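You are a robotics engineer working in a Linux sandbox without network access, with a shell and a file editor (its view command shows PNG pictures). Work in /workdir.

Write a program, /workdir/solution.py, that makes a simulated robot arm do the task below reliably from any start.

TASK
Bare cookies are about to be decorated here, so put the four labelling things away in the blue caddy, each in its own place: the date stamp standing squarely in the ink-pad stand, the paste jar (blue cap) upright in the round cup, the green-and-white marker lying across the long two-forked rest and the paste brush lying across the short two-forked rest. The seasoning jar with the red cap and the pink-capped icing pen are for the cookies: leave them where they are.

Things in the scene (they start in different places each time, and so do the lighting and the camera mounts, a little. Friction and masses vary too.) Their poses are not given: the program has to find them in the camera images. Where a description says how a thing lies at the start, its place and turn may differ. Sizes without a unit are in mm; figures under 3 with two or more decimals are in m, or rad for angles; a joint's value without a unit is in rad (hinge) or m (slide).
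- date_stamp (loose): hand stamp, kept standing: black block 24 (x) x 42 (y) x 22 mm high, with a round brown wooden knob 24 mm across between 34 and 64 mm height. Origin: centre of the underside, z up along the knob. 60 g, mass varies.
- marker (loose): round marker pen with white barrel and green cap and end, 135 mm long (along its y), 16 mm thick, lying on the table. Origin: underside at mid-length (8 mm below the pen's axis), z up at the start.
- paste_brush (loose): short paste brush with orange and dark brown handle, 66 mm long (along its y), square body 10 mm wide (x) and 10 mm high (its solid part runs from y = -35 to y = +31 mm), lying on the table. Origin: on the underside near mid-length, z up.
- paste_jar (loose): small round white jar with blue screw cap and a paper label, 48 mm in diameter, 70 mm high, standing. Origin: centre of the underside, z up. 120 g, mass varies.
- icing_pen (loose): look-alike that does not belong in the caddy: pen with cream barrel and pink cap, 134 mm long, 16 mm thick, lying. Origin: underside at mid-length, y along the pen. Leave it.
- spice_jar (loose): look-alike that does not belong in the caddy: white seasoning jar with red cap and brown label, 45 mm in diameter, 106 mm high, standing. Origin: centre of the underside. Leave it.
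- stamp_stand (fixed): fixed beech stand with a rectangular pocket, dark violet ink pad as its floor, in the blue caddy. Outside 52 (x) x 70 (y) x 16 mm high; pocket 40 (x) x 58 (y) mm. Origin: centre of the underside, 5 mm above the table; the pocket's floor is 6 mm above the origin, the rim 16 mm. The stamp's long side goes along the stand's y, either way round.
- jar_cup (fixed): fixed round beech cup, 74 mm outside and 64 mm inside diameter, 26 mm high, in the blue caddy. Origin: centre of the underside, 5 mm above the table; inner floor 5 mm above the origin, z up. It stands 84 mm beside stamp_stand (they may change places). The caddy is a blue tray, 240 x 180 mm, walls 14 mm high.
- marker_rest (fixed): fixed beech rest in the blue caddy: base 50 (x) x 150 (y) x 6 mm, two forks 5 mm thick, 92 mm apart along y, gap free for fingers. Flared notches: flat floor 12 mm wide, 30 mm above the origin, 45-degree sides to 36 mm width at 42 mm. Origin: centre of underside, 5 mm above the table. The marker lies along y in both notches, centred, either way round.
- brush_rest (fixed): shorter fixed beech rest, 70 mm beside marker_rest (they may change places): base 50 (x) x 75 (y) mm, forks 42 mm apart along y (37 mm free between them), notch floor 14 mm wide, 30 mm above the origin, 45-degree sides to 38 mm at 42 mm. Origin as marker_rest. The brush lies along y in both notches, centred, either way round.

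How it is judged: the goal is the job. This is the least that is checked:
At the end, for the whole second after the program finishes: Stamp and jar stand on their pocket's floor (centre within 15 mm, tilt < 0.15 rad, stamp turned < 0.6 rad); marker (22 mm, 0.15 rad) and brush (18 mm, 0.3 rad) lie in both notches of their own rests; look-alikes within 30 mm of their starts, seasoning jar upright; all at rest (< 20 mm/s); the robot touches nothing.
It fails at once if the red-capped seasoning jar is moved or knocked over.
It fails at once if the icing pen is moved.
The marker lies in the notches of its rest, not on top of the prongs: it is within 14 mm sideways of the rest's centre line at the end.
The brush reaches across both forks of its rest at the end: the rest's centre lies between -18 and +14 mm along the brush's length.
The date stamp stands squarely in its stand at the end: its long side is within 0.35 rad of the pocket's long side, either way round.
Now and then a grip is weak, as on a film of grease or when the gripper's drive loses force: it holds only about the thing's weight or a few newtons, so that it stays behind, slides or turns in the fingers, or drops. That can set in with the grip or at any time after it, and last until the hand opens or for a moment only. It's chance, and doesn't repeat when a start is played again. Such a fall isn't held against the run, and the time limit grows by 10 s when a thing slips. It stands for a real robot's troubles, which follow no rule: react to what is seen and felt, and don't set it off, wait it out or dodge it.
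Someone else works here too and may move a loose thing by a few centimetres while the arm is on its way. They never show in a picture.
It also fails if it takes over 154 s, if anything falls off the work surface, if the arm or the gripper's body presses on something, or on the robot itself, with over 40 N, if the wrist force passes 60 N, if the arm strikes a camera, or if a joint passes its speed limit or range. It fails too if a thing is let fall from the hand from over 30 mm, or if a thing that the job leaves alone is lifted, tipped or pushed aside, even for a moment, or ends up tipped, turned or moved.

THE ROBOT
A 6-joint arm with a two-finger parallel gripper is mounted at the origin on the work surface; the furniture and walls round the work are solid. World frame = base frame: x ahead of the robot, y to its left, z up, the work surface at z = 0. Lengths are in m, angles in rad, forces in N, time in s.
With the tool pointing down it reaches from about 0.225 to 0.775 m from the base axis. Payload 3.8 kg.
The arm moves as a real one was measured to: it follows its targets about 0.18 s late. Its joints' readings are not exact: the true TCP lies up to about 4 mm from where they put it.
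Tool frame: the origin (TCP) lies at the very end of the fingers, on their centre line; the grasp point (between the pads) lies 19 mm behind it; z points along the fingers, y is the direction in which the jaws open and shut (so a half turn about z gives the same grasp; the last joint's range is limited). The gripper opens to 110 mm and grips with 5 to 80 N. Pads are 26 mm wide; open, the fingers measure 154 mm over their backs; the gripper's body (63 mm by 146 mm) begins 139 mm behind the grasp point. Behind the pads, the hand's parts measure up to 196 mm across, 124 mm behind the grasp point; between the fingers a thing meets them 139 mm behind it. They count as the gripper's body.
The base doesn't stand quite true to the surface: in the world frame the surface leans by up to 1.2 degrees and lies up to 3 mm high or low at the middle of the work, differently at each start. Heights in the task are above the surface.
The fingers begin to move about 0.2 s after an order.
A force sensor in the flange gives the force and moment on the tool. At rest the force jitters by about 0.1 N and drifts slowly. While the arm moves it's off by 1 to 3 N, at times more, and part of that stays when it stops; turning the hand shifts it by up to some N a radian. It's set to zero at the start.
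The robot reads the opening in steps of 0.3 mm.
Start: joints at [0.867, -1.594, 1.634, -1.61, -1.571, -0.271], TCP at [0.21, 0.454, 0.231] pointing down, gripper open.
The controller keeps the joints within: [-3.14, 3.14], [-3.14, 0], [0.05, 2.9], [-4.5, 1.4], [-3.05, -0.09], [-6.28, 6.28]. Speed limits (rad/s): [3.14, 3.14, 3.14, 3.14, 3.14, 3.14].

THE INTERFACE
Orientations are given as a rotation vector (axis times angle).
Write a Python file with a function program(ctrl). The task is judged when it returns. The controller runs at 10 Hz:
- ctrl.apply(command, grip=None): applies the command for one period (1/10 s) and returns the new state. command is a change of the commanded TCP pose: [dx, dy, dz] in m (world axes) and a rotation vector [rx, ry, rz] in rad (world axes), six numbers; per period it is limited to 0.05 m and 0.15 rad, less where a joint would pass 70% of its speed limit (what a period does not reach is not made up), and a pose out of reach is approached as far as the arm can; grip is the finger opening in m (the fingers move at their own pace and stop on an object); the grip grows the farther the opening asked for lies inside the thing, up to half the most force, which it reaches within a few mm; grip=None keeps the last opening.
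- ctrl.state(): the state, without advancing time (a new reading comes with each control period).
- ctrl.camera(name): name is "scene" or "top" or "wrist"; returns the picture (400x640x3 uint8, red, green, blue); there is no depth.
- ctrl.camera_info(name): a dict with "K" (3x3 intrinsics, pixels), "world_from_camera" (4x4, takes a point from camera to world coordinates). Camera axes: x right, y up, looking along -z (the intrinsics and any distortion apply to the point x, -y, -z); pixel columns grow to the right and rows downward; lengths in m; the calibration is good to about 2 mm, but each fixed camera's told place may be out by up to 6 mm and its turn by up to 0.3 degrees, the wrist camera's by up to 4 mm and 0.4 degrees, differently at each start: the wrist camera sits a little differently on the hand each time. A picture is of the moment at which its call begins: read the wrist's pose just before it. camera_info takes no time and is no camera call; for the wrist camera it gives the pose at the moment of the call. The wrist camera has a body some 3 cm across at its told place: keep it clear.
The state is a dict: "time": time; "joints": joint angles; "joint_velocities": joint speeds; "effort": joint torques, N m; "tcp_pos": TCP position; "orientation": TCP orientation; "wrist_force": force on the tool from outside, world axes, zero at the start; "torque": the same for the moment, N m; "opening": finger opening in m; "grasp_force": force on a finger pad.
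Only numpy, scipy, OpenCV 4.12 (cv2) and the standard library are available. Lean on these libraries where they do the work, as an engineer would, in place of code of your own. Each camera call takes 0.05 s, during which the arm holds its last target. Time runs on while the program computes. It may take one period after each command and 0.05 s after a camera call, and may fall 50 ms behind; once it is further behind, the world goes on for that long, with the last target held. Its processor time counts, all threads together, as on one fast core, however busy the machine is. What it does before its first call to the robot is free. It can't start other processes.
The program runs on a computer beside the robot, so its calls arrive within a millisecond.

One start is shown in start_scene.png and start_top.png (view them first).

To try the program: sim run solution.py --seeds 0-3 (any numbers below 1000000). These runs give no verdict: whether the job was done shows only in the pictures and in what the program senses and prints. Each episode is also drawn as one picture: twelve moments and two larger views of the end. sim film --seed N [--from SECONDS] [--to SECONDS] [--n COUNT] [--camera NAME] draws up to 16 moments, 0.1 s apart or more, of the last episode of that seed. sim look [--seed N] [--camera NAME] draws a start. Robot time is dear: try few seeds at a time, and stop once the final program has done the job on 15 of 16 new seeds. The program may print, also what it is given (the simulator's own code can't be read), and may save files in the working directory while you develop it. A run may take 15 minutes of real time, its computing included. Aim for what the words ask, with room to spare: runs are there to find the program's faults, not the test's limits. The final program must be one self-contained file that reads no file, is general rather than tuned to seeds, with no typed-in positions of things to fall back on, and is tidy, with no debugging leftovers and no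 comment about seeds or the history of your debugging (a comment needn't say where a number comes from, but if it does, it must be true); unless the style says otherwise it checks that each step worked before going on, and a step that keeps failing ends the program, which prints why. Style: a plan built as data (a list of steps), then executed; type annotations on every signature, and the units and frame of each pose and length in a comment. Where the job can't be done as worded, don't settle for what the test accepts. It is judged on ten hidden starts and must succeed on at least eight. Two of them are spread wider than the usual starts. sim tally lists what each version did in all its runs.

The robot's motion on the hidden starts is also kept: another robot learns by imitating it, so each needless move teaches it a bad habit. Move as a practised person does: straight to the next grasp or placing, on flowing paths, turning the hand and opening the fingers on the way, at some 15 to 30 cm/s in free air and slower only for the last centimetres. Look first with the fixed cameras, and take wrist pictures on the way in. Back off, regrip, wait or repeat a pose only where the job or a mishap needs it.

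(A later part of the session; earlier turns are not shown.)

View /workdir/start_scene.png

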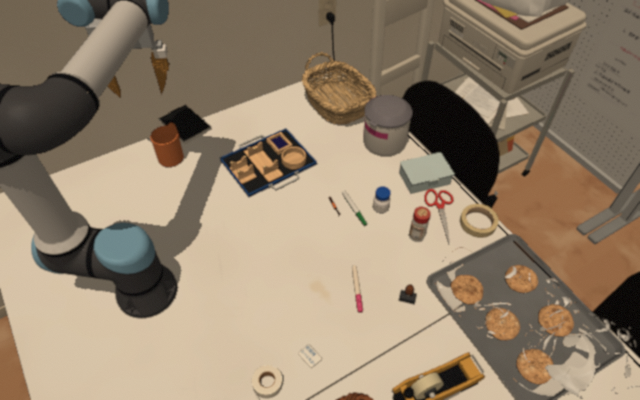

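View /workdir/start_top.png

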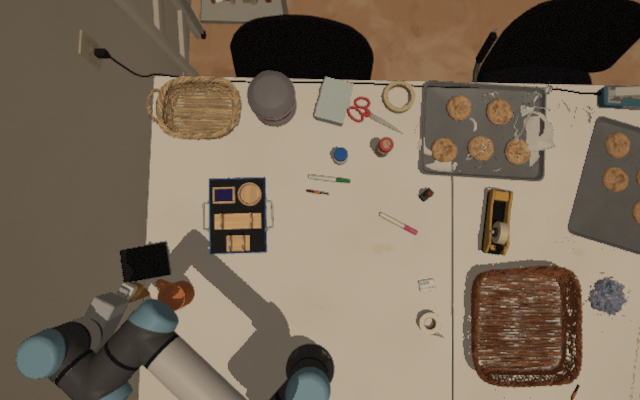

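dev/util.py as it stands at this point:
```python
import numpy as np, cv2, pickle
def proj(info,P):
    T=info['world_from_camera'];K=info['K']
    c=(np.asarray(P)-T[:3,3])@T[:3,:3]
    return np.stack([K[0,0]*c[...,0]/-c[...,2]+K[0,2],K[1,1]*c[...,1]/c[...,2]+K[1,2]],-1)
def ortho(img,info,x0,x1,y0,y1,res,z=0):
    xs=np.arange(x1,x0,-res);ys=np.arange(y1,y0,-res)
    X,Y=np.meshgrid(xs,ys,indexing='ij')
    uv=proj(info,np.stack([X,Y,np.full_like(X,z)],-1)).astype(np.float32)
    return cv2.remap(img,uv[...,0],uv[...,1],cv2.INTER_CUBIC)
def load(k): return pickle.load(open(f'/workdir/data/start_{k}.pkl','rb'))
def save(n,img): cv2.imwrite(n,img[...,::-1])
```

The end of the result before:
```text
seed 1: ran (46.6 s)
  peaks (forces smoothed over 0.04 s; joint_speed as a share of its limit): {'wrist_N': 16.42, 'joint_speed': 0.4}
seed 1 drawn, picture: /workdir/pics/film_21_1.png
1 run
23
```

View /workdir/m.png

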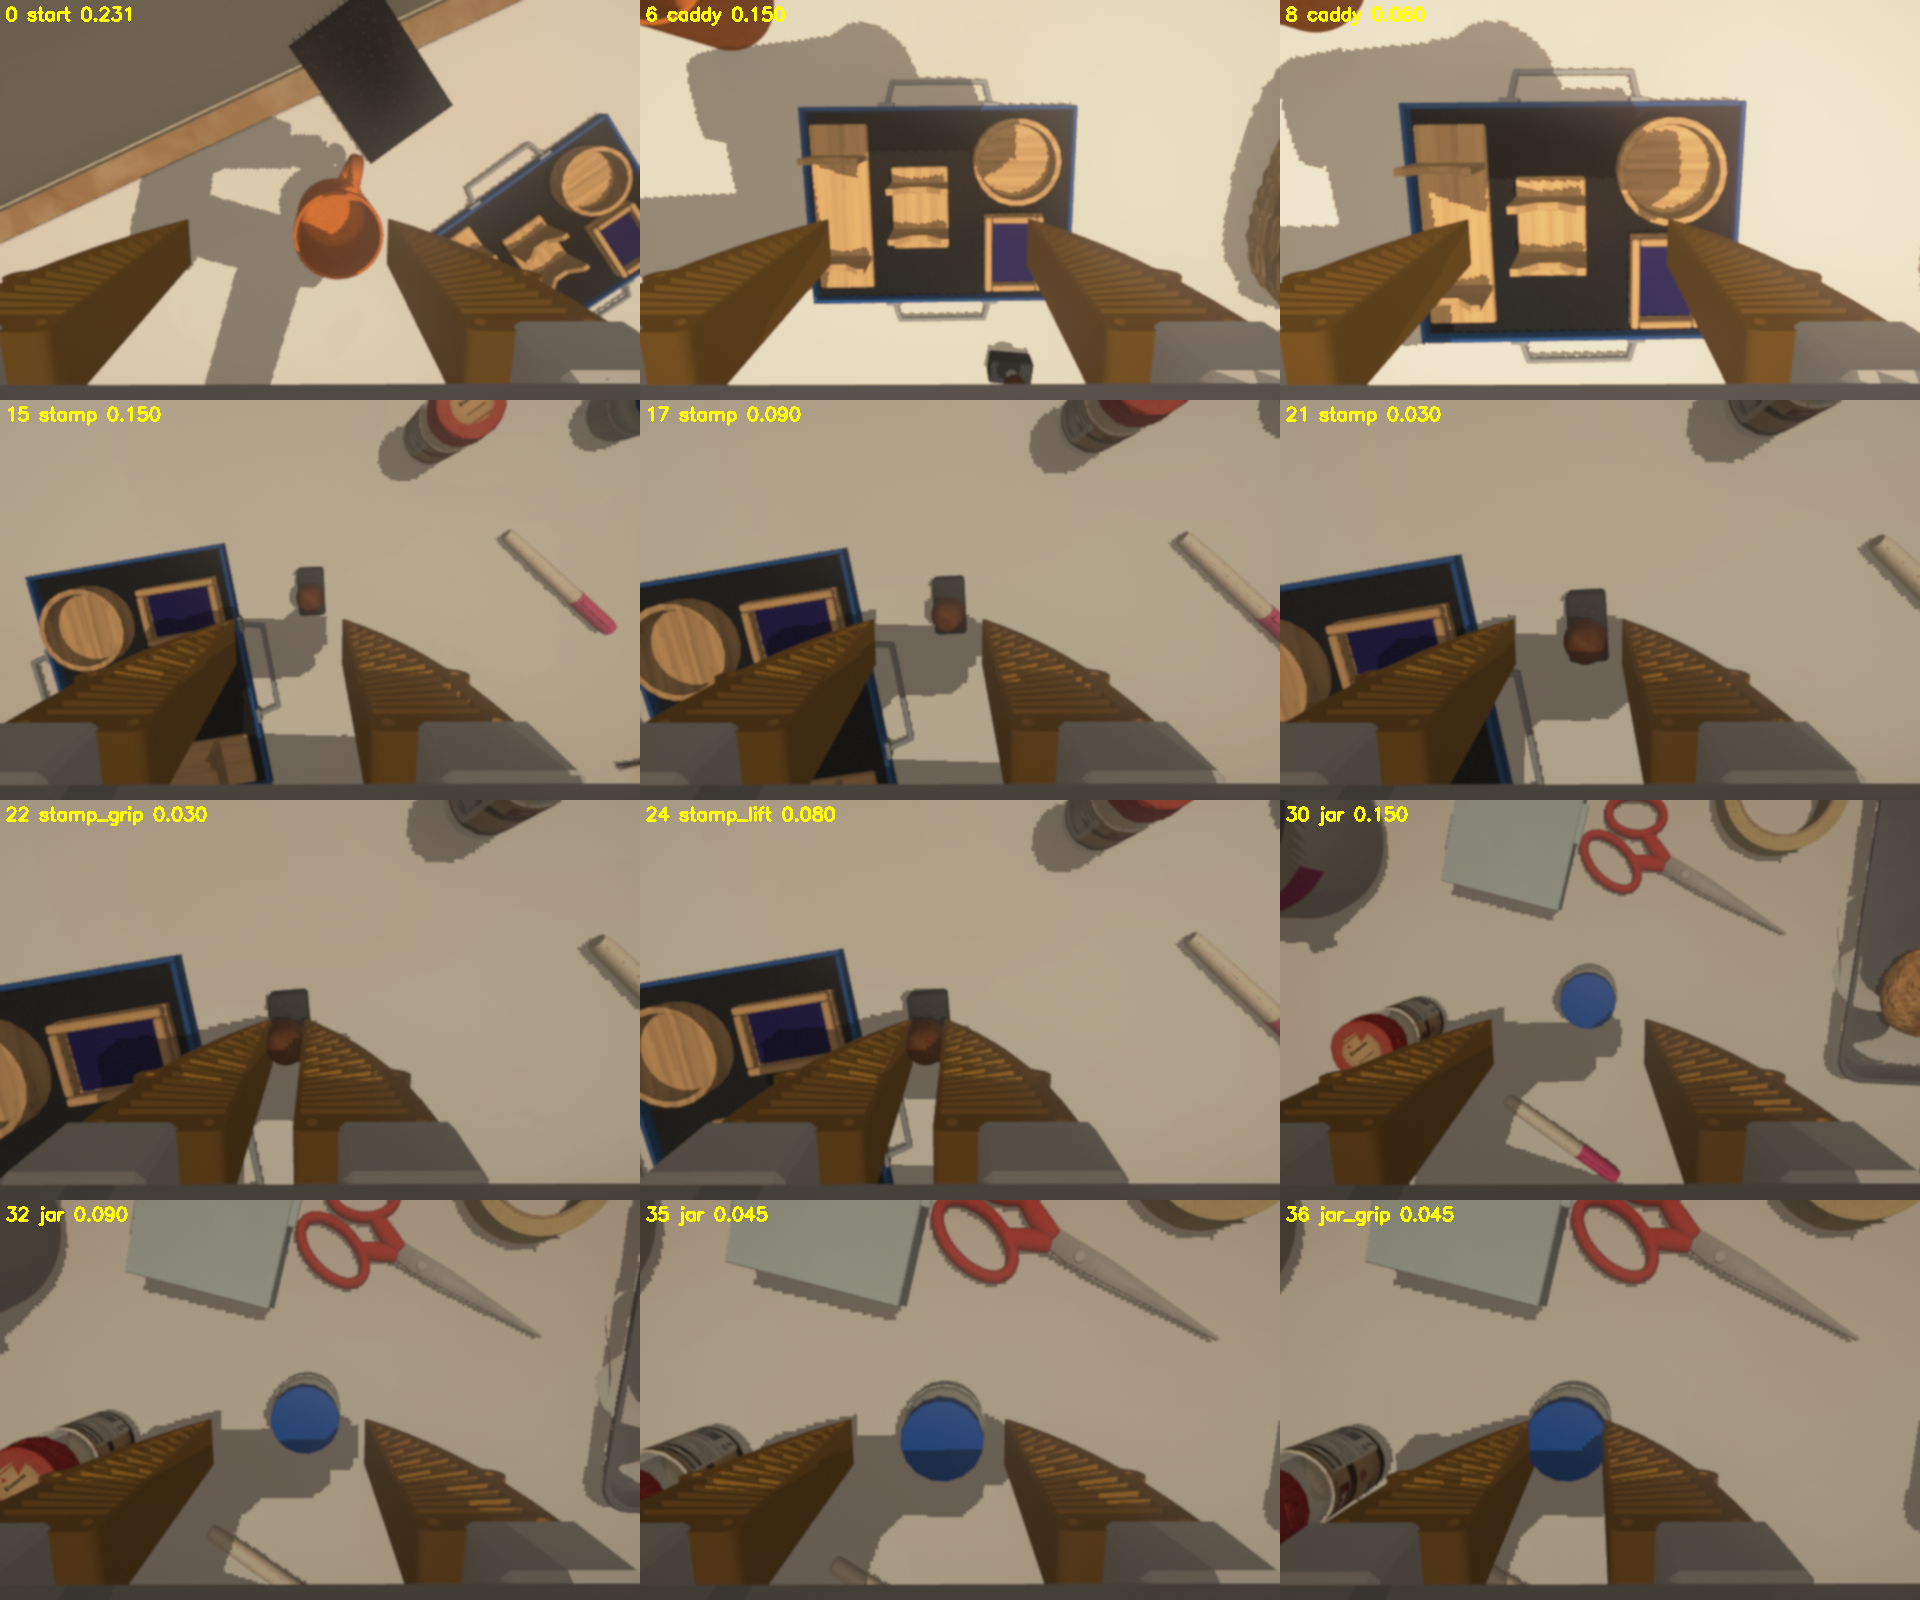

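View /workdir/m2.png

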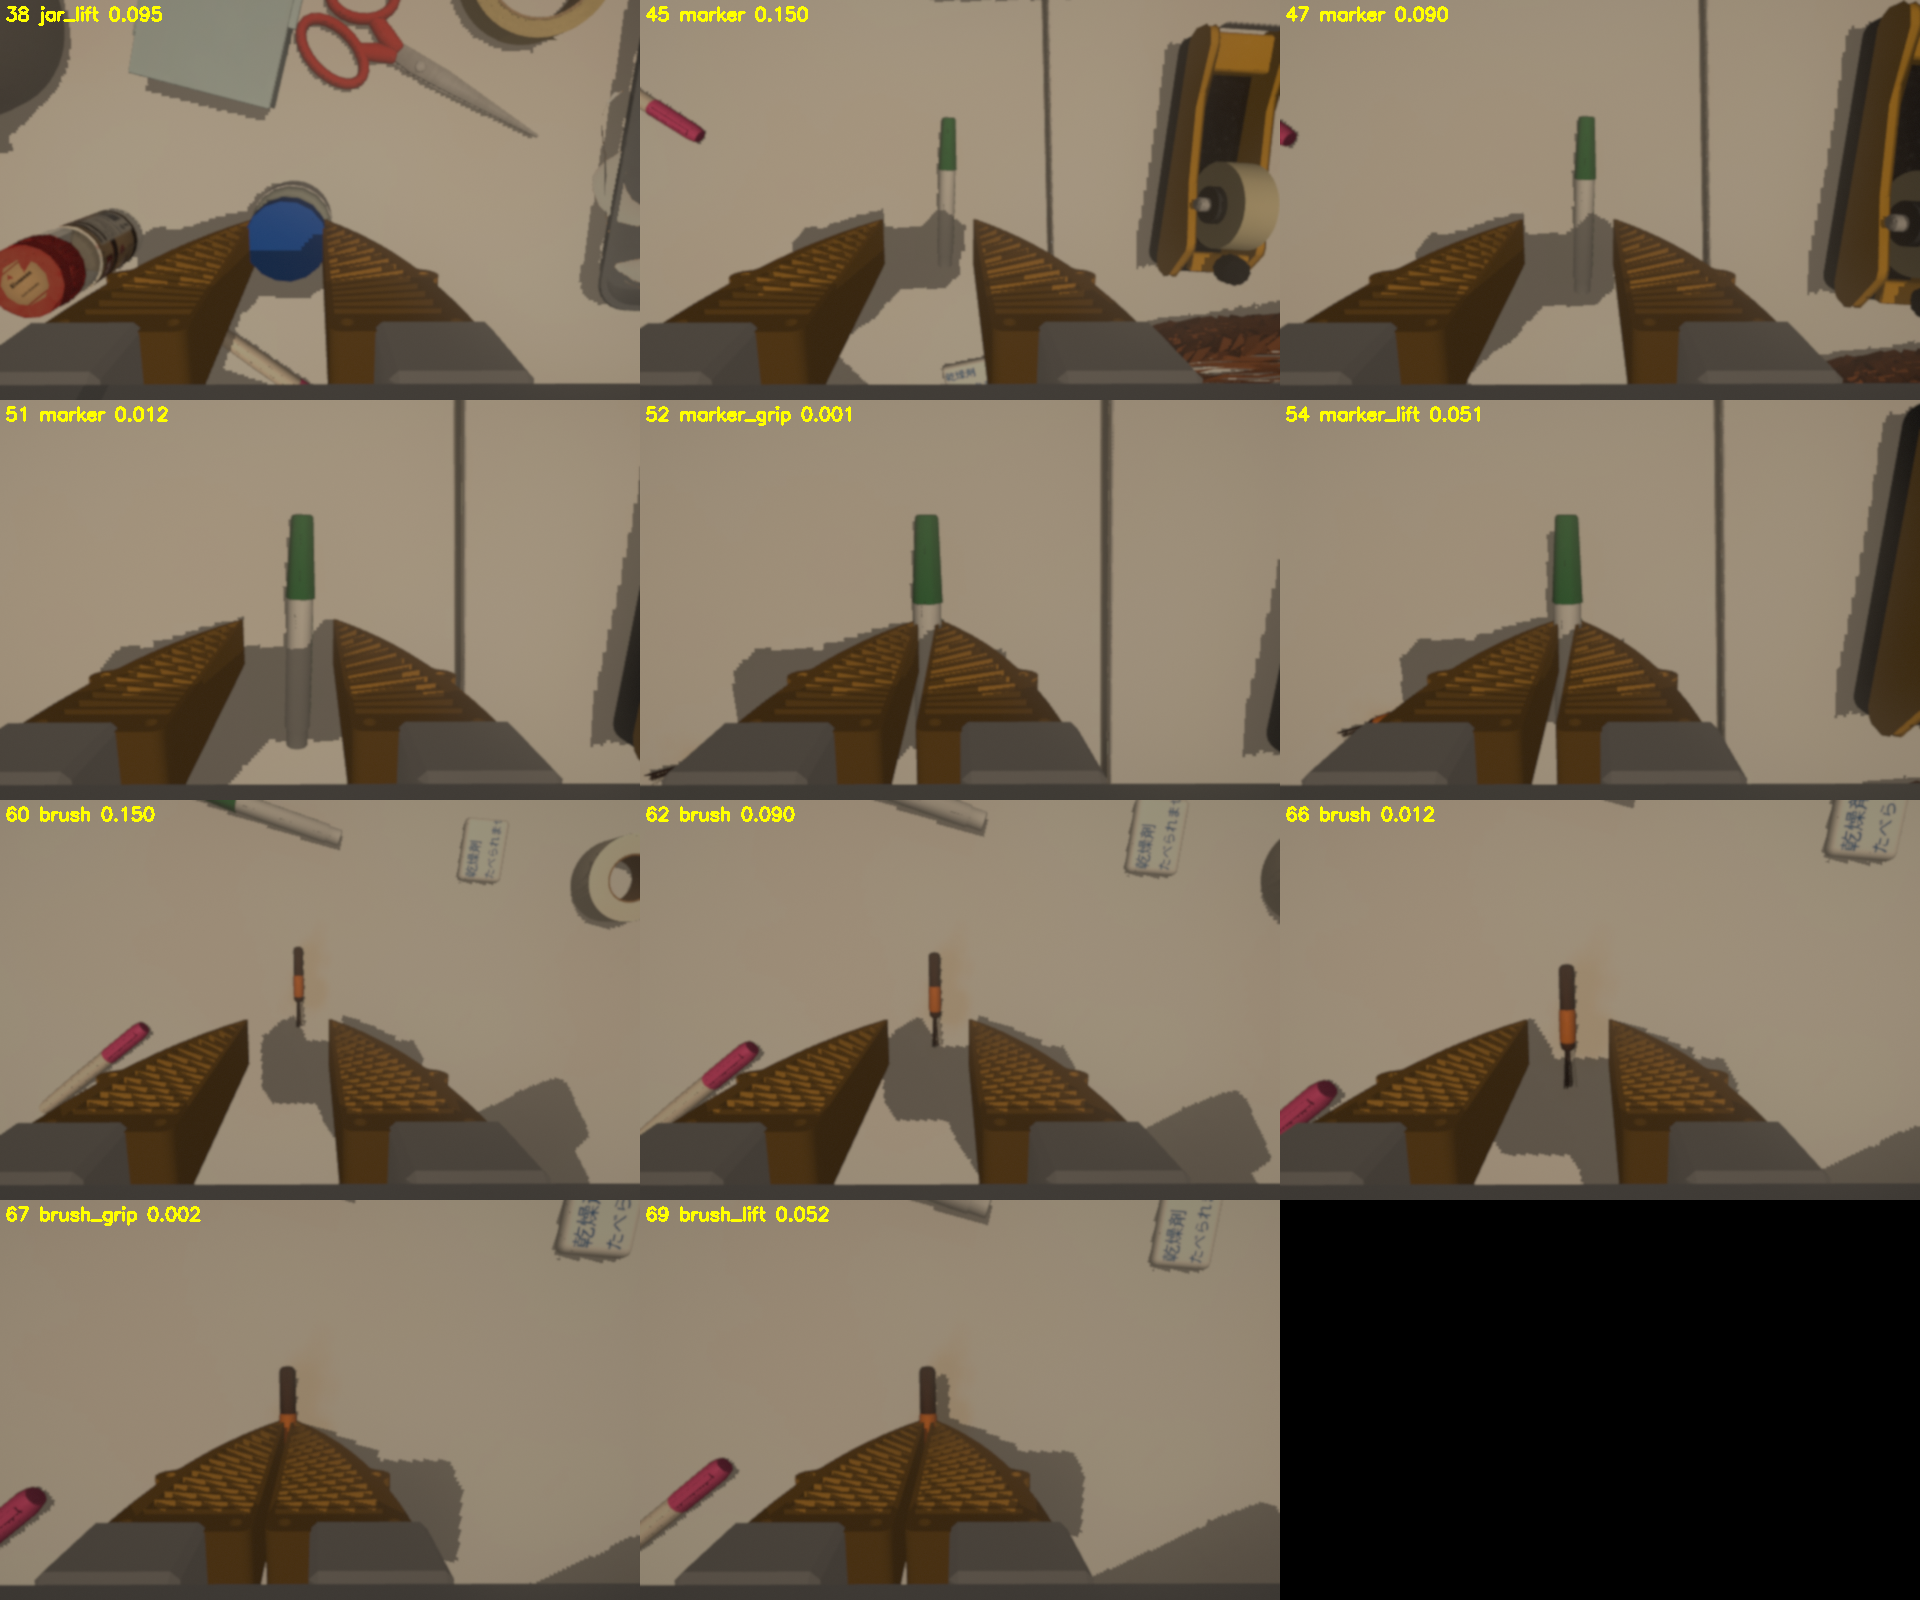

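```bash
cd /workdir/dev; python3 -c "
from util import *
np.set_printoptions(precision=1,suppress=True,linewidth=200)
log,pics=pickle.load(open('../data/probe1.pkl','rb'))
for k,(c,g,s) in enumerate(log):
    if k<24 or 58<k<112 or 268<k<335 or k>380: print(k,'%.2f'%s['time'],c[:3]*1e3,g,(s['tcp_pos']-c[:3])*1e3,s['wrist_force'],s['torque']*10,'%.1f %.1f'%(s['opening']*1e3,s['grasp_force']))
"
```

```bash
cd /workdir/dev; python3 -c "
from util import *
log,pics=pickle.load(open('../data/probe1.pkl','rb'))
def z(k,x,y,w=160,h=160,f=4): return cv2.resize(pics[k][3][y:y+h,x:x+w],None,fx=f,fy=f,interpolation=cv2.INTER_CUBIC)
save('../m.png',np.vstack([np.hstack([z(66,210,150),z(21,225,150),z(35,225,150)]),np.hstack([z(8,100,110),z(8,210,140),z(8,320,100)])]))
I=[]
for k in range(6):
    im=load(k)['wrist'][180:,:];I.append(im)
save('../m2.png',np.vstack([np.hstack(I[:3]),np.hstack(I[3:])]))
"
```

View /workdir/m.png

View /workdir/m2.png

```text
0 0.15 [211.9 452.2 230.3] None [-2.   1.6  0.8] [-0.2  0.3  0.1] [0.2 0.3 0. ] 110.5 0.0
1 0.25 [218.2 447.4 228. ] None [-7.   5.3  2.6] [-0.4  0.7 -0.6] [ 0.7  0.8 -0.1] 110.5 0.0
2 0.35 [227.9 440.  224.4] None [-12.7   9.7   4.6] [-0.6  1.   0.7] [ 0.7  1.  -0. ] 110.5 0.0
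3 0.50 [240.7 430.2 219.7] None [-15.6  12.    5.8] [-0.5  1.3  0.9] [ 0.7  1.  -0.1] 110.5 0.0
4 0.60 [255.9 418.7 214.2] None [-21.7  16.8   8.1] [-0.4  1.   0.2] [ 0.8  1.1 -0.1] 110.5 0.0
5 0.70 [272.9 405.6 207.9] None [-26.1  20.3   9.7] [-0.1  0.9 -0.8] [0.6 0.8 0. ] 110.5 0.0
6 0.85 [291.4 391.6 201.2] None [-24.4  19.1   9. ] [-0.6  0.6  0.3] [ 0.5  1.  -0. ] 110.5 0.0
7 0.95 [310.6 376.9 194.1] None [-29.4  23.1  10.9] [0.  1.2 0.2] [ 0.7  0.7 -0. ] 110.5 0.0
8 1.05 [330.1 362.  187. ] None [-31.7  25.   11.8] [-0.4  0.6  0.8] [ 0.3  0.4 -0. ] 110.5 0.0
9 1.20 [349.3 347.3 179.9] None [-26.6  20.9   9.8] [ 0.1  1.4 -0.1] [0.5 0.6 0. ] 110.5 0.0
10 1.30 [367.8 333.3 173.2] None [-29.5  23.3  10.9] [0.  1.3 1.4] [0.2 0.6 0.2] 110.5 0.0
11 1.40 [384.8 320.2 166.9] None [-29.3  23.2  11. ] [ 1.4  1.4 -0.1] [-0.   0.1  0.1] 110.5 0.0
12 1.55 [400.  308.7 161.4] None [-22.1  17.3   8.1] [1.1 2.  0.3] [0.1 0.2 0.2] 110.5 0.0
13 1.65 [412.8 298.9 156.7] None [-22.   17.3   8.2] [ 0.4  2.7 -0.1] [ 0.1 -0.   0.2] 110.5 0.0
14 1.75 [422.5 291.5 153.1] None [-19.   14.9   7.1] [ 0.9  1.7 -0.4] [-0.4 -0.5  0.1] 110.5 0.0
15 1.90 [428.8 286.7 150.8] None [-10.9   8.4   3.9] [2.  1.7 0.4] [-0.3 -0.5  0.2] 110.5 0.0
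16 2.00 [431. 285. 150.] None [-6.9  5.3  2.5] [ 1.6  1.7 -0. ] [-0.5 -0.6  0.1] 110.5 0.0
17 2.10 [431. 285. 150.] None [-2.8  2.1  1. ] [1.6 1.8 0.2] [-0.4 -0.6  0.1] 110.5 0.0
18 2.20 [431. 285. 150.] None [-1.   0.7  0.3] [ 1.4  1.8 -0.5] [-0.1 -0.3  0.1] 110.5 0.0
19 2.30 [431. 285. 150.] None [-0.3  0.2  0.1] [ 1.6  2.3 -0.2] [-0.  -0.   0.2] 110.5 0.0
20 2.40 [431. 285. 150.] None [-0.1  0.1  0. ] [0.8 2.1 0.1] [ 0.  -0.   0.1] 110.5 0.0
21 2.55 [431.  285.  139.1] None [ 0.1  0.1 10.3] [1.  2.3 0.8] [ 0.1 -0.1  0.1] 110.5 0.0
22 2.65 [431. 285. 115.] None [ 0.4  0.2 28.2] [1.3 2.2 2.6] [0.  0.1 0.2] 110.5 0.0
23 2.75 [431.  285.   90.9] None [ 0.7  0.2 36.6] [1.5 1.5 1.8] [0.1 0.1 0.1] 110.5 0.0
59 6.80 [528. 144.  90.] 0.06 [ 0.7  0.  31.8] [-3.6  0.4 -1.5] [-0.2  0.4  0.2] 60.1 0.0
60 6.95 [528. 144.  90.] 0.06 [-0.1 -0.   8.1] [-3.9  0.3 -0.9] [-0.   0.6  0.1] 60.1 0.0
61 7.05 [528. 144.  90.] 0.06 [-0.1 -0.   2.7] [-2.8 -0.6 -0.8] [0.  0.3 0.1] 60.1 0.0
62 7.15 [528. 144.  90.] 0.06 [-0.1 -0.   0.9] [-3.4 -0.2  0.3] [-0.   0.4  0.2] 60.1 0.0
63 7.25 [528. 144.  90.] 0.06 [-0.  -0.   0.3] [-3.8 -0.4  0.2] [-0.1  0.4  0.2] 60.1 0.0
64 7.40 [528.  144.   87.9] 0.06 [ 0. -0.  2.] [-3.2 -0.4  0.4] [-0.   0.4  0.2] 60.1 0.0
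65 7.50 [528.  144.   82.4] 0.06 [0.1 0.  6.3] [-3.6 -0.1  1.1] [0.  0.4 0.2] 60.1 0.0
66 7.60 [528.  144.   74.4] 0.06 [ 0.1  0.  10.6] [-3.3  0.   0.5] [-0.   0.5  0.2] 60.1 0.0
67 7.75 [528. 144.  65.] 0.06 [ 0.1  0.  12. ] [-3.3 -1.   1.4] [-0.1  0.4  0.2] 60.1 0.0
68 7.85 [528. 144.  55.] 0.06 [ 0.2  0.  15.2] [-3.8  0.4  0.5] [-0.3  0.3  0.2] 60.1 0.0
69 7.95 [528.  144.   45.6] 0.06 [ 0.1  0.  15.9] [-2.6 -0.3  0.7] [-0.   0.4  0.2] 60.1 0.0
70 8.10 [528.  144.   37.6] 0.06 [-0.  -0.  11.8] [-3.7 -0.1  0.7] [-0.   0.4 -0. ] 60.1 0.0
71 8.20 [528.  144.   32.1] 0.06 [ 0.1 -0.  10.6] [-3.1  0.6 -0.3] [-0.1  0.4  0.1] 60.1 0.0
72 8.30 [528. 144.  30.] 0.06 [-0.  -0.   6.6] [-3.7 -0.1  0.3] [-0.1  0.5  0.2] 60.1 0.0
73 8.45 [528. 144.  30.] 0.06 [-0.1 -0.   1.5] [-3.1  0.1 -0.5] [0.  0.5 0.3] 60.1 0.0
74 8.55 [528. 144.  30.] 0.06 [-0.  -0.   0.5] [-3.4  0.1  0.4] [0.  0.4 0.1] 60.1 0.0
75 8.65 [528. 144.  30.] 0.06 [-0.  -0.   0.2] [-3.5 -0.1  0.1] [-0.   0.5  0.2] 60.1 0.0
76 8.75 [528. 144.  30.] 0.06 [-0. -0.  0.] [-3.3 -0.2  0.4] [-0.1  0.3  0.1] 60.1 0.0
77 8.90 [528. 144.  30.] 0.0 [ 0. -0.  0.] [-3.3  0.1  0.7] [-0.1  0.4  0.2] 60.1 0.0
78 9.00 [528. 144.  30.] 0.0 [-0. -0.  0.] [-3.4 -0.2  0.6] [-0.2  0.5  0.1] 60.1 0.0
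79 9.10 [528. 144.  30.] 0.0 [ 0. -0.  0.] [-3.6 -0.3  0.6] [-0.8  0.   0.1] 33.9 0.1
80 9.20 [528. 144.  30.] 0.0 [0. 0. 0.] [-3.5  0.1  0.4] [0.6 0.3 0.2] 18.8 39.9
81 9.30 [528. 144.  30.] 0.0 [0. 0. 0.] [-3.3 -0.   0.8] [0.6 0.3 0.1] 18.8 39.9
82 9.40 [528. 144.  30.] 0.0 [-0.  0. -0.] [-3.4 -0.3  0. ] [-0.1  0.7  0.2] 18.5 12.3
83 9.50 [528. 144.  30.] 0.0 [-0.  0. -0.] [-3.5 -0.   0.2] [-0.1  0.7  0.1] 18.5 11.3
84 9.60 [528. 144.  30.] 0.0 [-0. -0. -0.] [-3.3 -0.3  0.4] [-0.1  0.7  0.2] 18.5 11.3
85 9.70 [528. 144.  30.] 0.0 [-0. -0. -0.] [-3.7 -0.2  0.3] [-0.1  0.7  0.2] 18.5 11.3
86 9.80 [528. 144.  30.] 0.0 [-0.  0. -0.] [-3.7 -0.3  0.4] [-0.1  0.7  0.1] 18.5 11.3
87 9.95 [528. 144.  43.] None [ -0.2  -0.  -12.3] [-3.6 -0.4 -1.9] [-0.1  0.6  0.3] 18.5 11.3
88 10.05 [528. 144.  67.] None [ -0.4  -0.  -29.4] [-2.4  0.3 -1.8] [-0.2  0.5  0.3] 18.5 11.3
89 10.15 [528. 144.  80.] None [  0.1  -0.  -26.8] [-2.9 -0.3  0.2] [-0.   0.1  0.2] 18.5 11.3
90 10.30 [528. 144.  80.] None [ 0.5  0.  -6.9] [-2.5 -0.5  0.3] [-0.1  0.3  0.2] 18.5 11.3
91 10.40 [528. 144.  80.] None [ 0.2  0.  -2.3] [-3.   0.  -0.5] [-0.1  0.4  0.1] 18.5 11.3
92 10.50 [528. 144.  80.] None [ 0.1  0.  -0.8] [-3.1  0.  -0.5] [-0.1  0.5  0. ] 18.5 11.3
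93 10.60 [528. 144.  80.] None [-0.   0.  -0.3] [-2.8 -0.1 -0.8] [-0.   0.4  0.1] 18.5 11.3
94 10.75 [528.  144.   77.3] None [-0.   0.   2.4] [-2.9  0.3 -0.6] [-0.1  0.5  0.2] 18.5 11.3
95 10.85 [528.  144.   70.3] None [0.1 0.  7.9] [-3.4  0.4  0. ] [-0.1  0.4 -0. ] 18.5 11.3
96 10.95 [528.  144.   60.7] None [ 0.1  0.  12.9] [-3.1  0.3  0.4] [-0.1  0.3  0.1] 18.5 11.3
97 11.05 [528.  144.   50.3] None [ 0.1  0.  16. ] [-3.7  0.1  0.3] [-0.1  0.4  0. ] 18.5 11.3
98 11.15 [528.  144.   40.7] None [ 0.1  0.  16.3] [-3.  -0.4 -0.9] [-0.1  0.4  0.1] 18.5 11.3
99 11.25 [528.  144.   33.7] None [ 0.  -0.  13.9] [-3.  -0.1 -0.5] [-0.2  0.5  0.2] 18.5 11.3
100 11.35 [528. 144.  31.] None [-0.1 -0.   8.6] [-2.8  0.4 -1.3] [-0.1  0.4  0. ] 18.5 11.3
101 11.45 [528. 144.  31.] None [-0.1 -0.   3.4] [-3.  -0.5 -1. ] [-0.1  0.3  0.1] 18.5 11.3
102 11.55 [528. 144.  31.] None [-0.2 -0.   1.1] [-2.9 -0.2 -0.5] [-0.2  0.5  0.1] 18.5 11.3
103 11.65 [528. 144.  31.] None [-0.1 -0.   0.3] [-3.1 -0.3 -0.7] [-0.1  0.4  0. ] 18.5 11.3
104 11.75 [528. 144.  31.] None [-0.1 -0.   0.1] [-3.   0.  -0.6] [-0.1  0.4  0.2] 18.5 11.3
105 11.85 [528. 144.  31.] 0.06 [-0.1 -0.  -0. ] [-3.2 -0.5 -0.5] [-0.1  0.5  0.2] 18.5 11.3
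106 11.95 [528. 144.  31.] 0.06 [-0.1 -0.  -0. ] [-3.5 -0.5 -0.7] [-0.   0.4  0.2] 18.5 11.3
107 12.05 [528. 144.  31.] 0.06 [-0. -0. -0.] [-3.4 -0.5  0.1] [-0.1  0.2  0.2] 44.4 0.0
108 12.15 [528. 144.  31.] 0.06 [ 0. -0.  0.] [-3.4 -0.3 -0.2] [-0.2  0.4  0.1] 58.1 0.0
109 12.25 [528. 144.  31.] 0.06 [ 0. -0.  0.] [-2.9 -0.3  0. ] [0.  0.3 0.3] 59.8 0.0
110 12.35 [528. 144.  31.] 0.06 [-0.  0.  0.] [-3.1 -0.7  0.1] [0.1 0.3 0.2] 59.8 0.0
111 12.45 [528. 144.  31.] 0.06 [ 0. -0.  0.] [-3.  -0.6  0.3] [-0.1  0.3  0.2] 60.1 0.0
269 29.60 [ 447. -347.    1.] None [ 0.  -0.  -0.4] [-3.3  0.   0.4] [0.1 0.6 0.2] 50.1 0.0
270 29.70 [ 447. -347.    1.] None [ 0.  -0.  -0.1] [-3.5  0.1 -0.3] [0.1 0.4 0.2] 50.1 0.0
271 29.80 [ 447. -347.    1.] None [ 0. -0. -0.] [-3.5 -0.2  0. ] [0.1 0.5 0.3] 50.1 0.0
272 29.90 [ 447. -347.    1.] 0.0 [ 0. -0. -0.] [-3.5  0.  -0.1] [0.  0.5 0.2] 50.1 0.0
273 30.00 [ 447. -347.    1.] 0.0 [-0. -0. -0.] [-3.4  0.1 -0.3] [0.1 0.4 0.2] 50.1 0.0
274 30.10 [ 447. -347.    1.] 0.0 [-0. -0. -0.] [-3.9 -0.7  0.1] [-1.7  0.8  0.2] 24.2 0.1
275 30.20 [ 447. -347.    1.] 0.0 [ 0.  -0.   0.1] [-3.8  0.3  0.7] [1.  1.2 0.1] 9.4 40.0
276 30.30 [ 447. -347.    1.] 0.0 [ 0.  -0.   0.1] [-3.6  0.3  1. ] [1.  1.  0.1] 9.4 40.0
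277 30.40 [ 447. -347.    1.] 0.0 [ 0.  -0.   0.1] [-3.5  0.5  0.7] [1.  1.1 0.2] 9.4 40.0
278 30.50 [ 447. -347.    1.] 0.0 [ 0.  -0.   0.1] [-3.9  0.4  1.1] [1.1 1.1 0.2] 9.4 40.0
279 30.60 [ 447. -347.    1.] 0.0 [ 0.  -0.   0.1] [-3.6  0.6  0.8] [1.1 1.2 0.2] 9.4 40.0
280 30.70 [ 447. -347.    1.] 0.0 [ 0.  -0.   0.1] [-3.5  0.7  0.7] [1.  1.1 0.2] 9.4 40.0
281 30.80 [ 447. -347.    1.] 0.0 [ 0.  -0.   0.1] [-3.7  0.4  0.9] [1.1 1.2 0.3] 9.4 40.0
282 30.95 [ 447. -347.   14.] None [ -0.1   0.1 -12.2] [-3.5 -0.1 -1.7] [0.  0.6 0.1] 9.4 40.0
283 31.05 [ 447. -347.   38.] None [ -0.2   0.2 -29.3] [-4.   0.5 -2.4] [0.2 0.5 0.2] 9.4 40.0
284 31.15 [ 447. -347.   51.] None [  0.   -0.1 -26.8] [-3.8  0.5 -0.6] [-0.1  0.4  0.2] 9.4 40.0
285 31.30 [ 447. -347.   51.] None [ 0.4 -0.4 -6.8] [-3.4 -0.2  1.1] [0.1 0.5 0.2] 9.4 40.0
286 31.40 [ 447. -347.   51.] None [ 0.2 -0.2 -2.3] [-3.8 -0.1  0.3] [0.1 0.4 0.2] 9.4 40.0
287 31.50 [ 447. -347.   51.] None [ 0.1 -0.1 -0.7] [-4.  -0.3  0.2] [0.2 0.5 0.2] 9.4 40.0
288 31.60 [ 447. -347.   51.] None [ 0.  -0.  -0.2] [-4.  -0.3 -0.3] [0.1 0.5 0.2] 9.4 40.0
289 31.75 [ 447.  -347.    48.3] None [ 0.  -0.   2.5] [-3.8 -0.3 -0.1] [-0.   0.5  0.2] 9.4 40.0
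290 31.85 [ 447.  -347.    41.3] None [ 0.1 -0.1  8. ] [-4.1  0.3  0.7] [0.1 0.6 0.2] 9.4 40.0
291 31.95 [ 447.  -347.    31.7] None [ 0.1 -0.1 13. ] [-3.9  0.4  0.4] [0.2 0.6 0. ] 9.4 40.0
292 32.05 [ 447.  -347.    21.3] None [ 0.1 -0.1 16. ] [-3.8 -0.1  0.3] [0.  0.5 0.2] 9.4 40.0
293 32.15 [ 447.  -347.    11.7] None [ 0.1 -0.1 16.4] [-3.7 -0.2 -0.1] [0.2 0.5 0.3] 9.4 40.0
294 32.25 [ 447.  -347.     4.7] None [ 0.  -0.1 13.9] [-4.2 -0.4 -0.1] [-0.1  0.6  0.1] 9.4 40.0
295 32.35 [ 447. -347.    2.] None [-0.   0.   8.6] [-4.2  0.3  0. ] [0.1 0.7 0.2] 9.4 40.0
296 32.45 [ 447. -347.    2.] None [-0.1  0.   3.4] [-3.9  0.3 -0.4] [0.1 0.8 0.1] 9.4 40.0
297 32.55 [ 447. -347.    2.] None [-0.1  0.1  1.1] [-4.1 -0.   0. ] [0.  0.5 0.1] 9.4 40.0
298 32.65 [ 447. -347.    2.] None [-0.   0.   0.4] [-3.8 -0.2  0. ] [0.  0.6 0.1] 9.4 40.0
299 32.75 [ 447. -347.    2.] None [-0.   0.   0.1] [-4.2 -0.4  0.2] [0.1 0.6 0.3] 9.4 40.0
300 32.85 [ 447. -347.    2.] 0.05 [-0.  0.  0.] [-4.  -0.2  0.3] [0.1 0.7 0.3] 9.4 40.0
301 32.95 [ 447. -347.    2.] 0.05 [-0.  0. -0.] [-4.2  0.1  0.5] [0.1 0.6 0.3] 9.4 40.0
302 33.05 [ 447. -347.    2.] 0.05 [0. 0. 0.] [-3.7 -0.2  0.7] [0.1 0.5 0.2] 35.3 0.0
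303 33.15 [ 447. -347.    2.] 0.05 [ 0. -0.  0.] [-3.9 -0.2  0.7] [0.1 0.5 0.3] 48.0 0.0
304 33.25 [ 447. -347.    2.] 0.05 [-0.  0. -0.] [-4.  -0.1  0.4] [0.1 0.6 0.1] 49.7 0.0
305 33.35 [ 447. -347.    2.] 0.05 [ 0. -0.  0.] [-4.  -0.1  0.2] [0.1 0.6 0.3] 50.1 0.0
306 33.45 [ 447. -347.    2.] 0.05 [-0.  0. -0.] [-3.5 -0.1  0.4] [0.  0.5 0.3] 50.1 0.0
307 33.55 [ 447.  -347.     8.4] None [-0.1  0.1 -6. ] [-3.9  0.4 -0.2] [0.1 0.5 0.3] 50.1 0.0
308 33.65 [ 447.  -347.    25.1] None [ -0.2   0.2 -19. ] [-3.6  0.3 -1.1] [0.2 0.6 0.3] 50.1 0.0
309 33.75 [ 447.  -347.    48.8] None [ -0.1   0.1 -32. ] [-3.7  0.3 -2. ] [0.2 0.6 0.1] 50.1 0.0
310 33.85 [ 447. -347.   76.] None [  0.1  -0.1 -41. ] [-2.7 -0.  -0.9] [0.2 0.5 0.3] 50.1 0.0
311 33.95 [ 447.  -347.   103.2] None [  0.3  -0.4 -44.8] [-3.5 -0.9 -1.1] [-0.1  0.4  0.2] 50.1 0.0
312 34.05 [ 447.  -347.   126.9] None [  0.5  -0.7 -42.8] [-4.1 -0.4  0.3] [0.  0.5 0.2] 50.1 0.0
313 34.15 [ 447.  -347.   143.6] None [  0.6  -0.8 -34.8] [-3.8  0.1  0.3] [0.1 0.4 0.1] 50.1 0.0
314 34.25 [ 447. -347.  150.] None [  0.6  -0.7 -21. ] [-4.1 -0.5  1.9] [0.  0.5 0.1] 50.1 0.0
315 34.35 [ 446.2 -345.2  150. ] 0.045 [ 1.2 -2.2 -8.3] [-3.1 -0.9  0.9] [-0.2  0.3  0.1] 50.1 0.0
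316 34.45 [ 443.8 -340.1  150. ] 0.045 [ 2.8 -5.9 -2.8] [-3.3 -0.3  0.4] [-0.6  0.3  0.3] 50.1 0.0
317 34.55 [ 440.1 -332.3  150. ] 0.045 [  4.8 -10.2  -1. ] [-3.3 -0.1  0.3] [-0.5  0.3  0.3] 45.7 0.0
318 34.70 [ 435.4 -322.3  150. ] 0.045 [  5.8 -12.5  -0.1] [-3.7 -0.9  0.2] [-0.8  0.2  0.4] 45.0 0.0
319 34.80 [ 429.9 -310.4  150. ] 0.045 [  8.  -17.1  -0. ] [-3.8 -1.2  0.4] [-0.7  0.3  0.3] 45.0 0.0
320 34.90 [ 423.8 -297.4  150. ] 0.045 [  9.5 -20.3   0. ] [-3.5 -1.2 -0.3] [-0.5  0.3  0.4] 45.0 0.0
321 35.05 [ 417.3 -283.5  150. ] 0.045 [  8.8 -18.6   0.2] [-3.9 -0.3 -0.3] [-0.5  0.4  0.5] 45.0 0.0
322 35.15 [ 410.7 -269.5  150. ] 0.045 [ 10.4 -22.    0.1] [-4.1 -0.8 -0. ] [-0.5  0.4  0.5] 45.0 0.0
323 35.25 [ 404.2 -255.6  150. ] 0.045 [ 10.9 -23.1   0.2] [-4.9  0.2 -0.5] [-0.3  0.5  0.4] 45.0 0.0
324 35.40 [ 398.1 -242.6  150. ] 0.045 [  8.8 -18.5   0.2] [-4.7  2.2 -0.1] [-0.1  0.6  0.6] 45.0 0.0
325 35.50 [ 392.6 -230.7  150. ] 0.045 [  9.3 -19.7   0.2] [-4.1  0.6  0.5] [0.  0.5 0.6] 45.0 0.0
326 35.60 [ 387.9 -220.7  150. ] 0.045 [  8.7 -18.3   0.2] [-5.2  2.   0.8] [0.3 0.7 0.7] 45.0 0.0
327 35.75 [ 384.2 -212.9  150. ] 0.045 [  5.8 -12.2   0.2] [-4.7  2.5  0.3] [0.3 0.7 0.9] 45.0 0.0
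328 35.85 [ 381.8 -207.8  150. ] 0.045 [  4.9 -10.3   0.1] [-4.8  3.7 -0.2] [0.6 0.8 0.9] 45.0 0.0
329 35.95 [ 381. -206.  150.] 0.045 [ 2.9 -6.2  0.1] [-5.6  3.4  1. ] [1.  0.9 0.7] 45.0 0.0
330 36.10 [ 381. -206.  150.] 0.045 [ 0.7 -1.5  0.1] [-5.4  3.7 -0.1] [0.6 0.7 0.8] 45.0 0.0
331 36.20 [ 381. -206.  150.] 0.045 [ 0.3 -0.5  0. ] [-5.6  3.4 -0.1] [0.4 0.7 0.8] 45.0 0.0
332 36.30 [ 381. -206.  150.] 0.045 [ 0.1 -0.2  0. ] [-5.6  3.7  0.1] [0.3 0.7 1. ] 45.0 0.0
333 36.40 [ 381. -206.  150.] 0.045 [ 0.  -0.1  0. ] [-5.3  3.3  0.2] [0.3 0.6 0.9] 45.0 0.0
334 36.55 [ 381.  -206.   134.4] 0.045 [ 0.1 -0.1 14.6] [-5.3  3.7  1.3] [0.2 0.6 0.8] 45.0 0.0
381 41.55 [ 381. -206.    2.] None [ 0.  -0.  -0.1] [-5.5  3.8  0.7] [0.3 0.5 1. ] 45.0 0.0
382 41.65 [ 381. -206.    2.] None [ 0. -0. -0.] [-5.7  3.7  0.2] [0.2 0.6 1.1] 45.0 0.0
383 41.75 [ 381. -206.    2.] 0.0 [-0. -0. -0.] [-5.4  3.6  0.5] [0.3 0.6 0.9] 45.0 0.0
384 41.85 [ 381. -206.    2.] 0.0 [-0.  0. -0.] [-5.3  4.   0.1] [0.3 0.6 0.8] 45.0 0.0
385 41.95 [ 381. -206.    2.] 0.0 [-0. -0. -0.] [-5.4  3.8  0.1] [0.2 0.6 1. ] 19.2 0.0
386 42.05 [ 381. -206.    2.] 0.0 [ 0. -0.  0.] [-5.2  3.9  0.3] [0.4 0.6 0.9] 4.0 40.0
387 42.15 [ 381. -206.    2.] 0.0 [ 0. -0.  0.] [-5.3  4.   0.7] [0.3 0.5 1.1] 3.7 40.0
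388 42.25 [ 381. -206.    2.] 0.0 [-0. -0.  0.] [-5.4  3.8  0.1] [0.3 0.6 0.9] 3.7 40.0
389 42.35 [ 381. -206.    2.] 0.0 [ 0. -0.  0.] [-5.4  3.7  0.4] [0.3 0.6 0.9] 3.7 40.0
390 42.45 [ 381. -206.    2.] 0.0 [ 0. -0.  0.] [-5.6  3.8  0.7] [0.3 0.6 0.8] 3.7 40.0
391 42.55 [ 381. -206.    2.] 0.0 [ 0. -0.  0.] [-5.   3.7  0.3] [0.2 0.7 0.8] 3.7 40.0
392 42.65 [ 381. -206.    2.] 0.0 [ 0. -0.  0.] [-5.4  3.4  0.3] [0.3 0.8 1. ] 3.7 40.0
393 42.80 [ 381. -206.   15.] None [ -0.1   0.1 -12.2] [-4.9  3.1 -1.3] [0.3 0.7 1. ] 3.7 40.0
394 42.90 [ 381. -206.   39.] None [ -0.2   0.2 -29.2] [-5.   4.  -2.2] [0.3 0.7 0.9] 3.7 40.0
395 43.00 [ 381. -206.   52.] None [  0.1  -0.2 -26.7] [-4.7  2.5 -0.1] [0.2 0.4 0.9] 3.7 40.0
396 43.15 [ 381. -206.   52.] None [ 0.4 -0.5 -6.9] [-5.8  3.8  1.2] [0.2 0.6 0.8] 3.7 40.0
397 43.25 [ 381. -206.   52.] None [ 0.2 -0.2 -2.3] [-5.3  4.   0. ] [0.3 0.6 0.8] 3.7 40.0
398 43.35 [ 381. -206.   52.] None [ 0.1 -0.1 -0.8] [-5.3  3.5 -0.2] [0.3 0.5 0.9] 3.7 40.0
399 43.45 [ 381. -206.   52.] None [ 0.  -0.  -0.3] [-5.   3.7 -0.9] [0.2 0.6 0.9] 3.7 40.0
400 43.60 [ 381.  -206.    49.3] None [ 0.  -0.   2.5] [-4.8  3.4 -0.3] [0.2 0.6 0.9] 3.7 40.0
401 43.70 [ 381.  -206.    42.3] None [ 0.1 -0.1  7.9] [-5.   3.1  0.3] [0.2 0.6 0.9] 3.7 40.0
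402 43.80 [ 381.  -206.    32.7] None [ 0.1 -0.1 12.9] [-4.9  3.3  0.8] [0.2 0.6 0.8] 3.7 40.0
403 43.90 [ 381.  -206.    22.3] None [ 0.1 -0.2 16. ] [-5.3  2.8  0.3] [0.4 0.5 0.9] 3.7 40.0
404 44.00 [ 381.  -206.    12.7] None [ 0.1 -0.1 16.4] [-5.5  3.3  0.5] [0.3 0.6 1. ] 3.7 40.0
405 44.10 [ 381.  -206.     5.7] None [ 0.1 -0.1 13.9] [-5.3  2.9  0.2] [0.3 0.5 0.8] 3.7 40.0
406 44.20 [ 381. -206.    3.] None [-0.  -0.   8.6] [-4.7  3.6 -0.2] [0.2 0.4 0.8] 3.7 40.0
407 44.30 [ 381. -206.    3.] None [-0.1  0.   3.5] [-5.2  3.7 -0.7] [0.1 0.5 0.9] 3.7 40.0
408 44.40 [ 381. -206.    3.] None [-0.1  0.1  1.2] [-5.5  3.8  0.2] [0.2 0.7 0.9] 3.7 40.0
409 44.50 [ 381. -206.    3.] None [-0.   0.   0.4] [-5.   3.7 -0. ] [0.3 0.5 0.9] 3.7 40.0
410 44.60 [ 381. -206.    3.] None [-0.   0.   0.1] [-5.   3.9 -0.2] [0.3 0.6 0.9] 3.7 40.0
411 44.70 [ 381. -206.    3.] 0.045 [-0.  0.  0.] [-5.   3.5 -0.2] [0.2 0.6 0.9] 3.7 40.0
412 44.80 [ 381. -206.    3.] 0.045 [-0.  0. -0.] [-5.1  3.6  0.2] [0.3 0.6 0.9] 3.7 40.0
413 44.90 [ 381. -206.    3.] 0.045 [-0.  0.  0.] [-5.1  3.5  0.2] [0.1 0.5 0.9] 29.6 0.0
414 45.00 [ 381. -206.    3.] 0.045 [-0. -0.  0.] [-4.9  3.5  0. ] [0.2 0.6 0.8] 43.0 0.0
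415 45.10 [ 381. -206.    3.] 0.045 [ 0. -0.  0.] [-5.3  3.4 -0.3] [0.2 0.6 0.8] 44.7 0.0
416 45.20 [ 381. -206.    3.] 0.045 [-0.  0. -0.] [-5.2  3.7  0.3] [0.3 0.6 0.8] 45.0 0.0
417 45.30 [ 381. -206.    3.] 0.045 [ 0. -0.  0.] [-4.9  3.6  0.2] [0.2 0.5 0.9] 45.0 0.0
```

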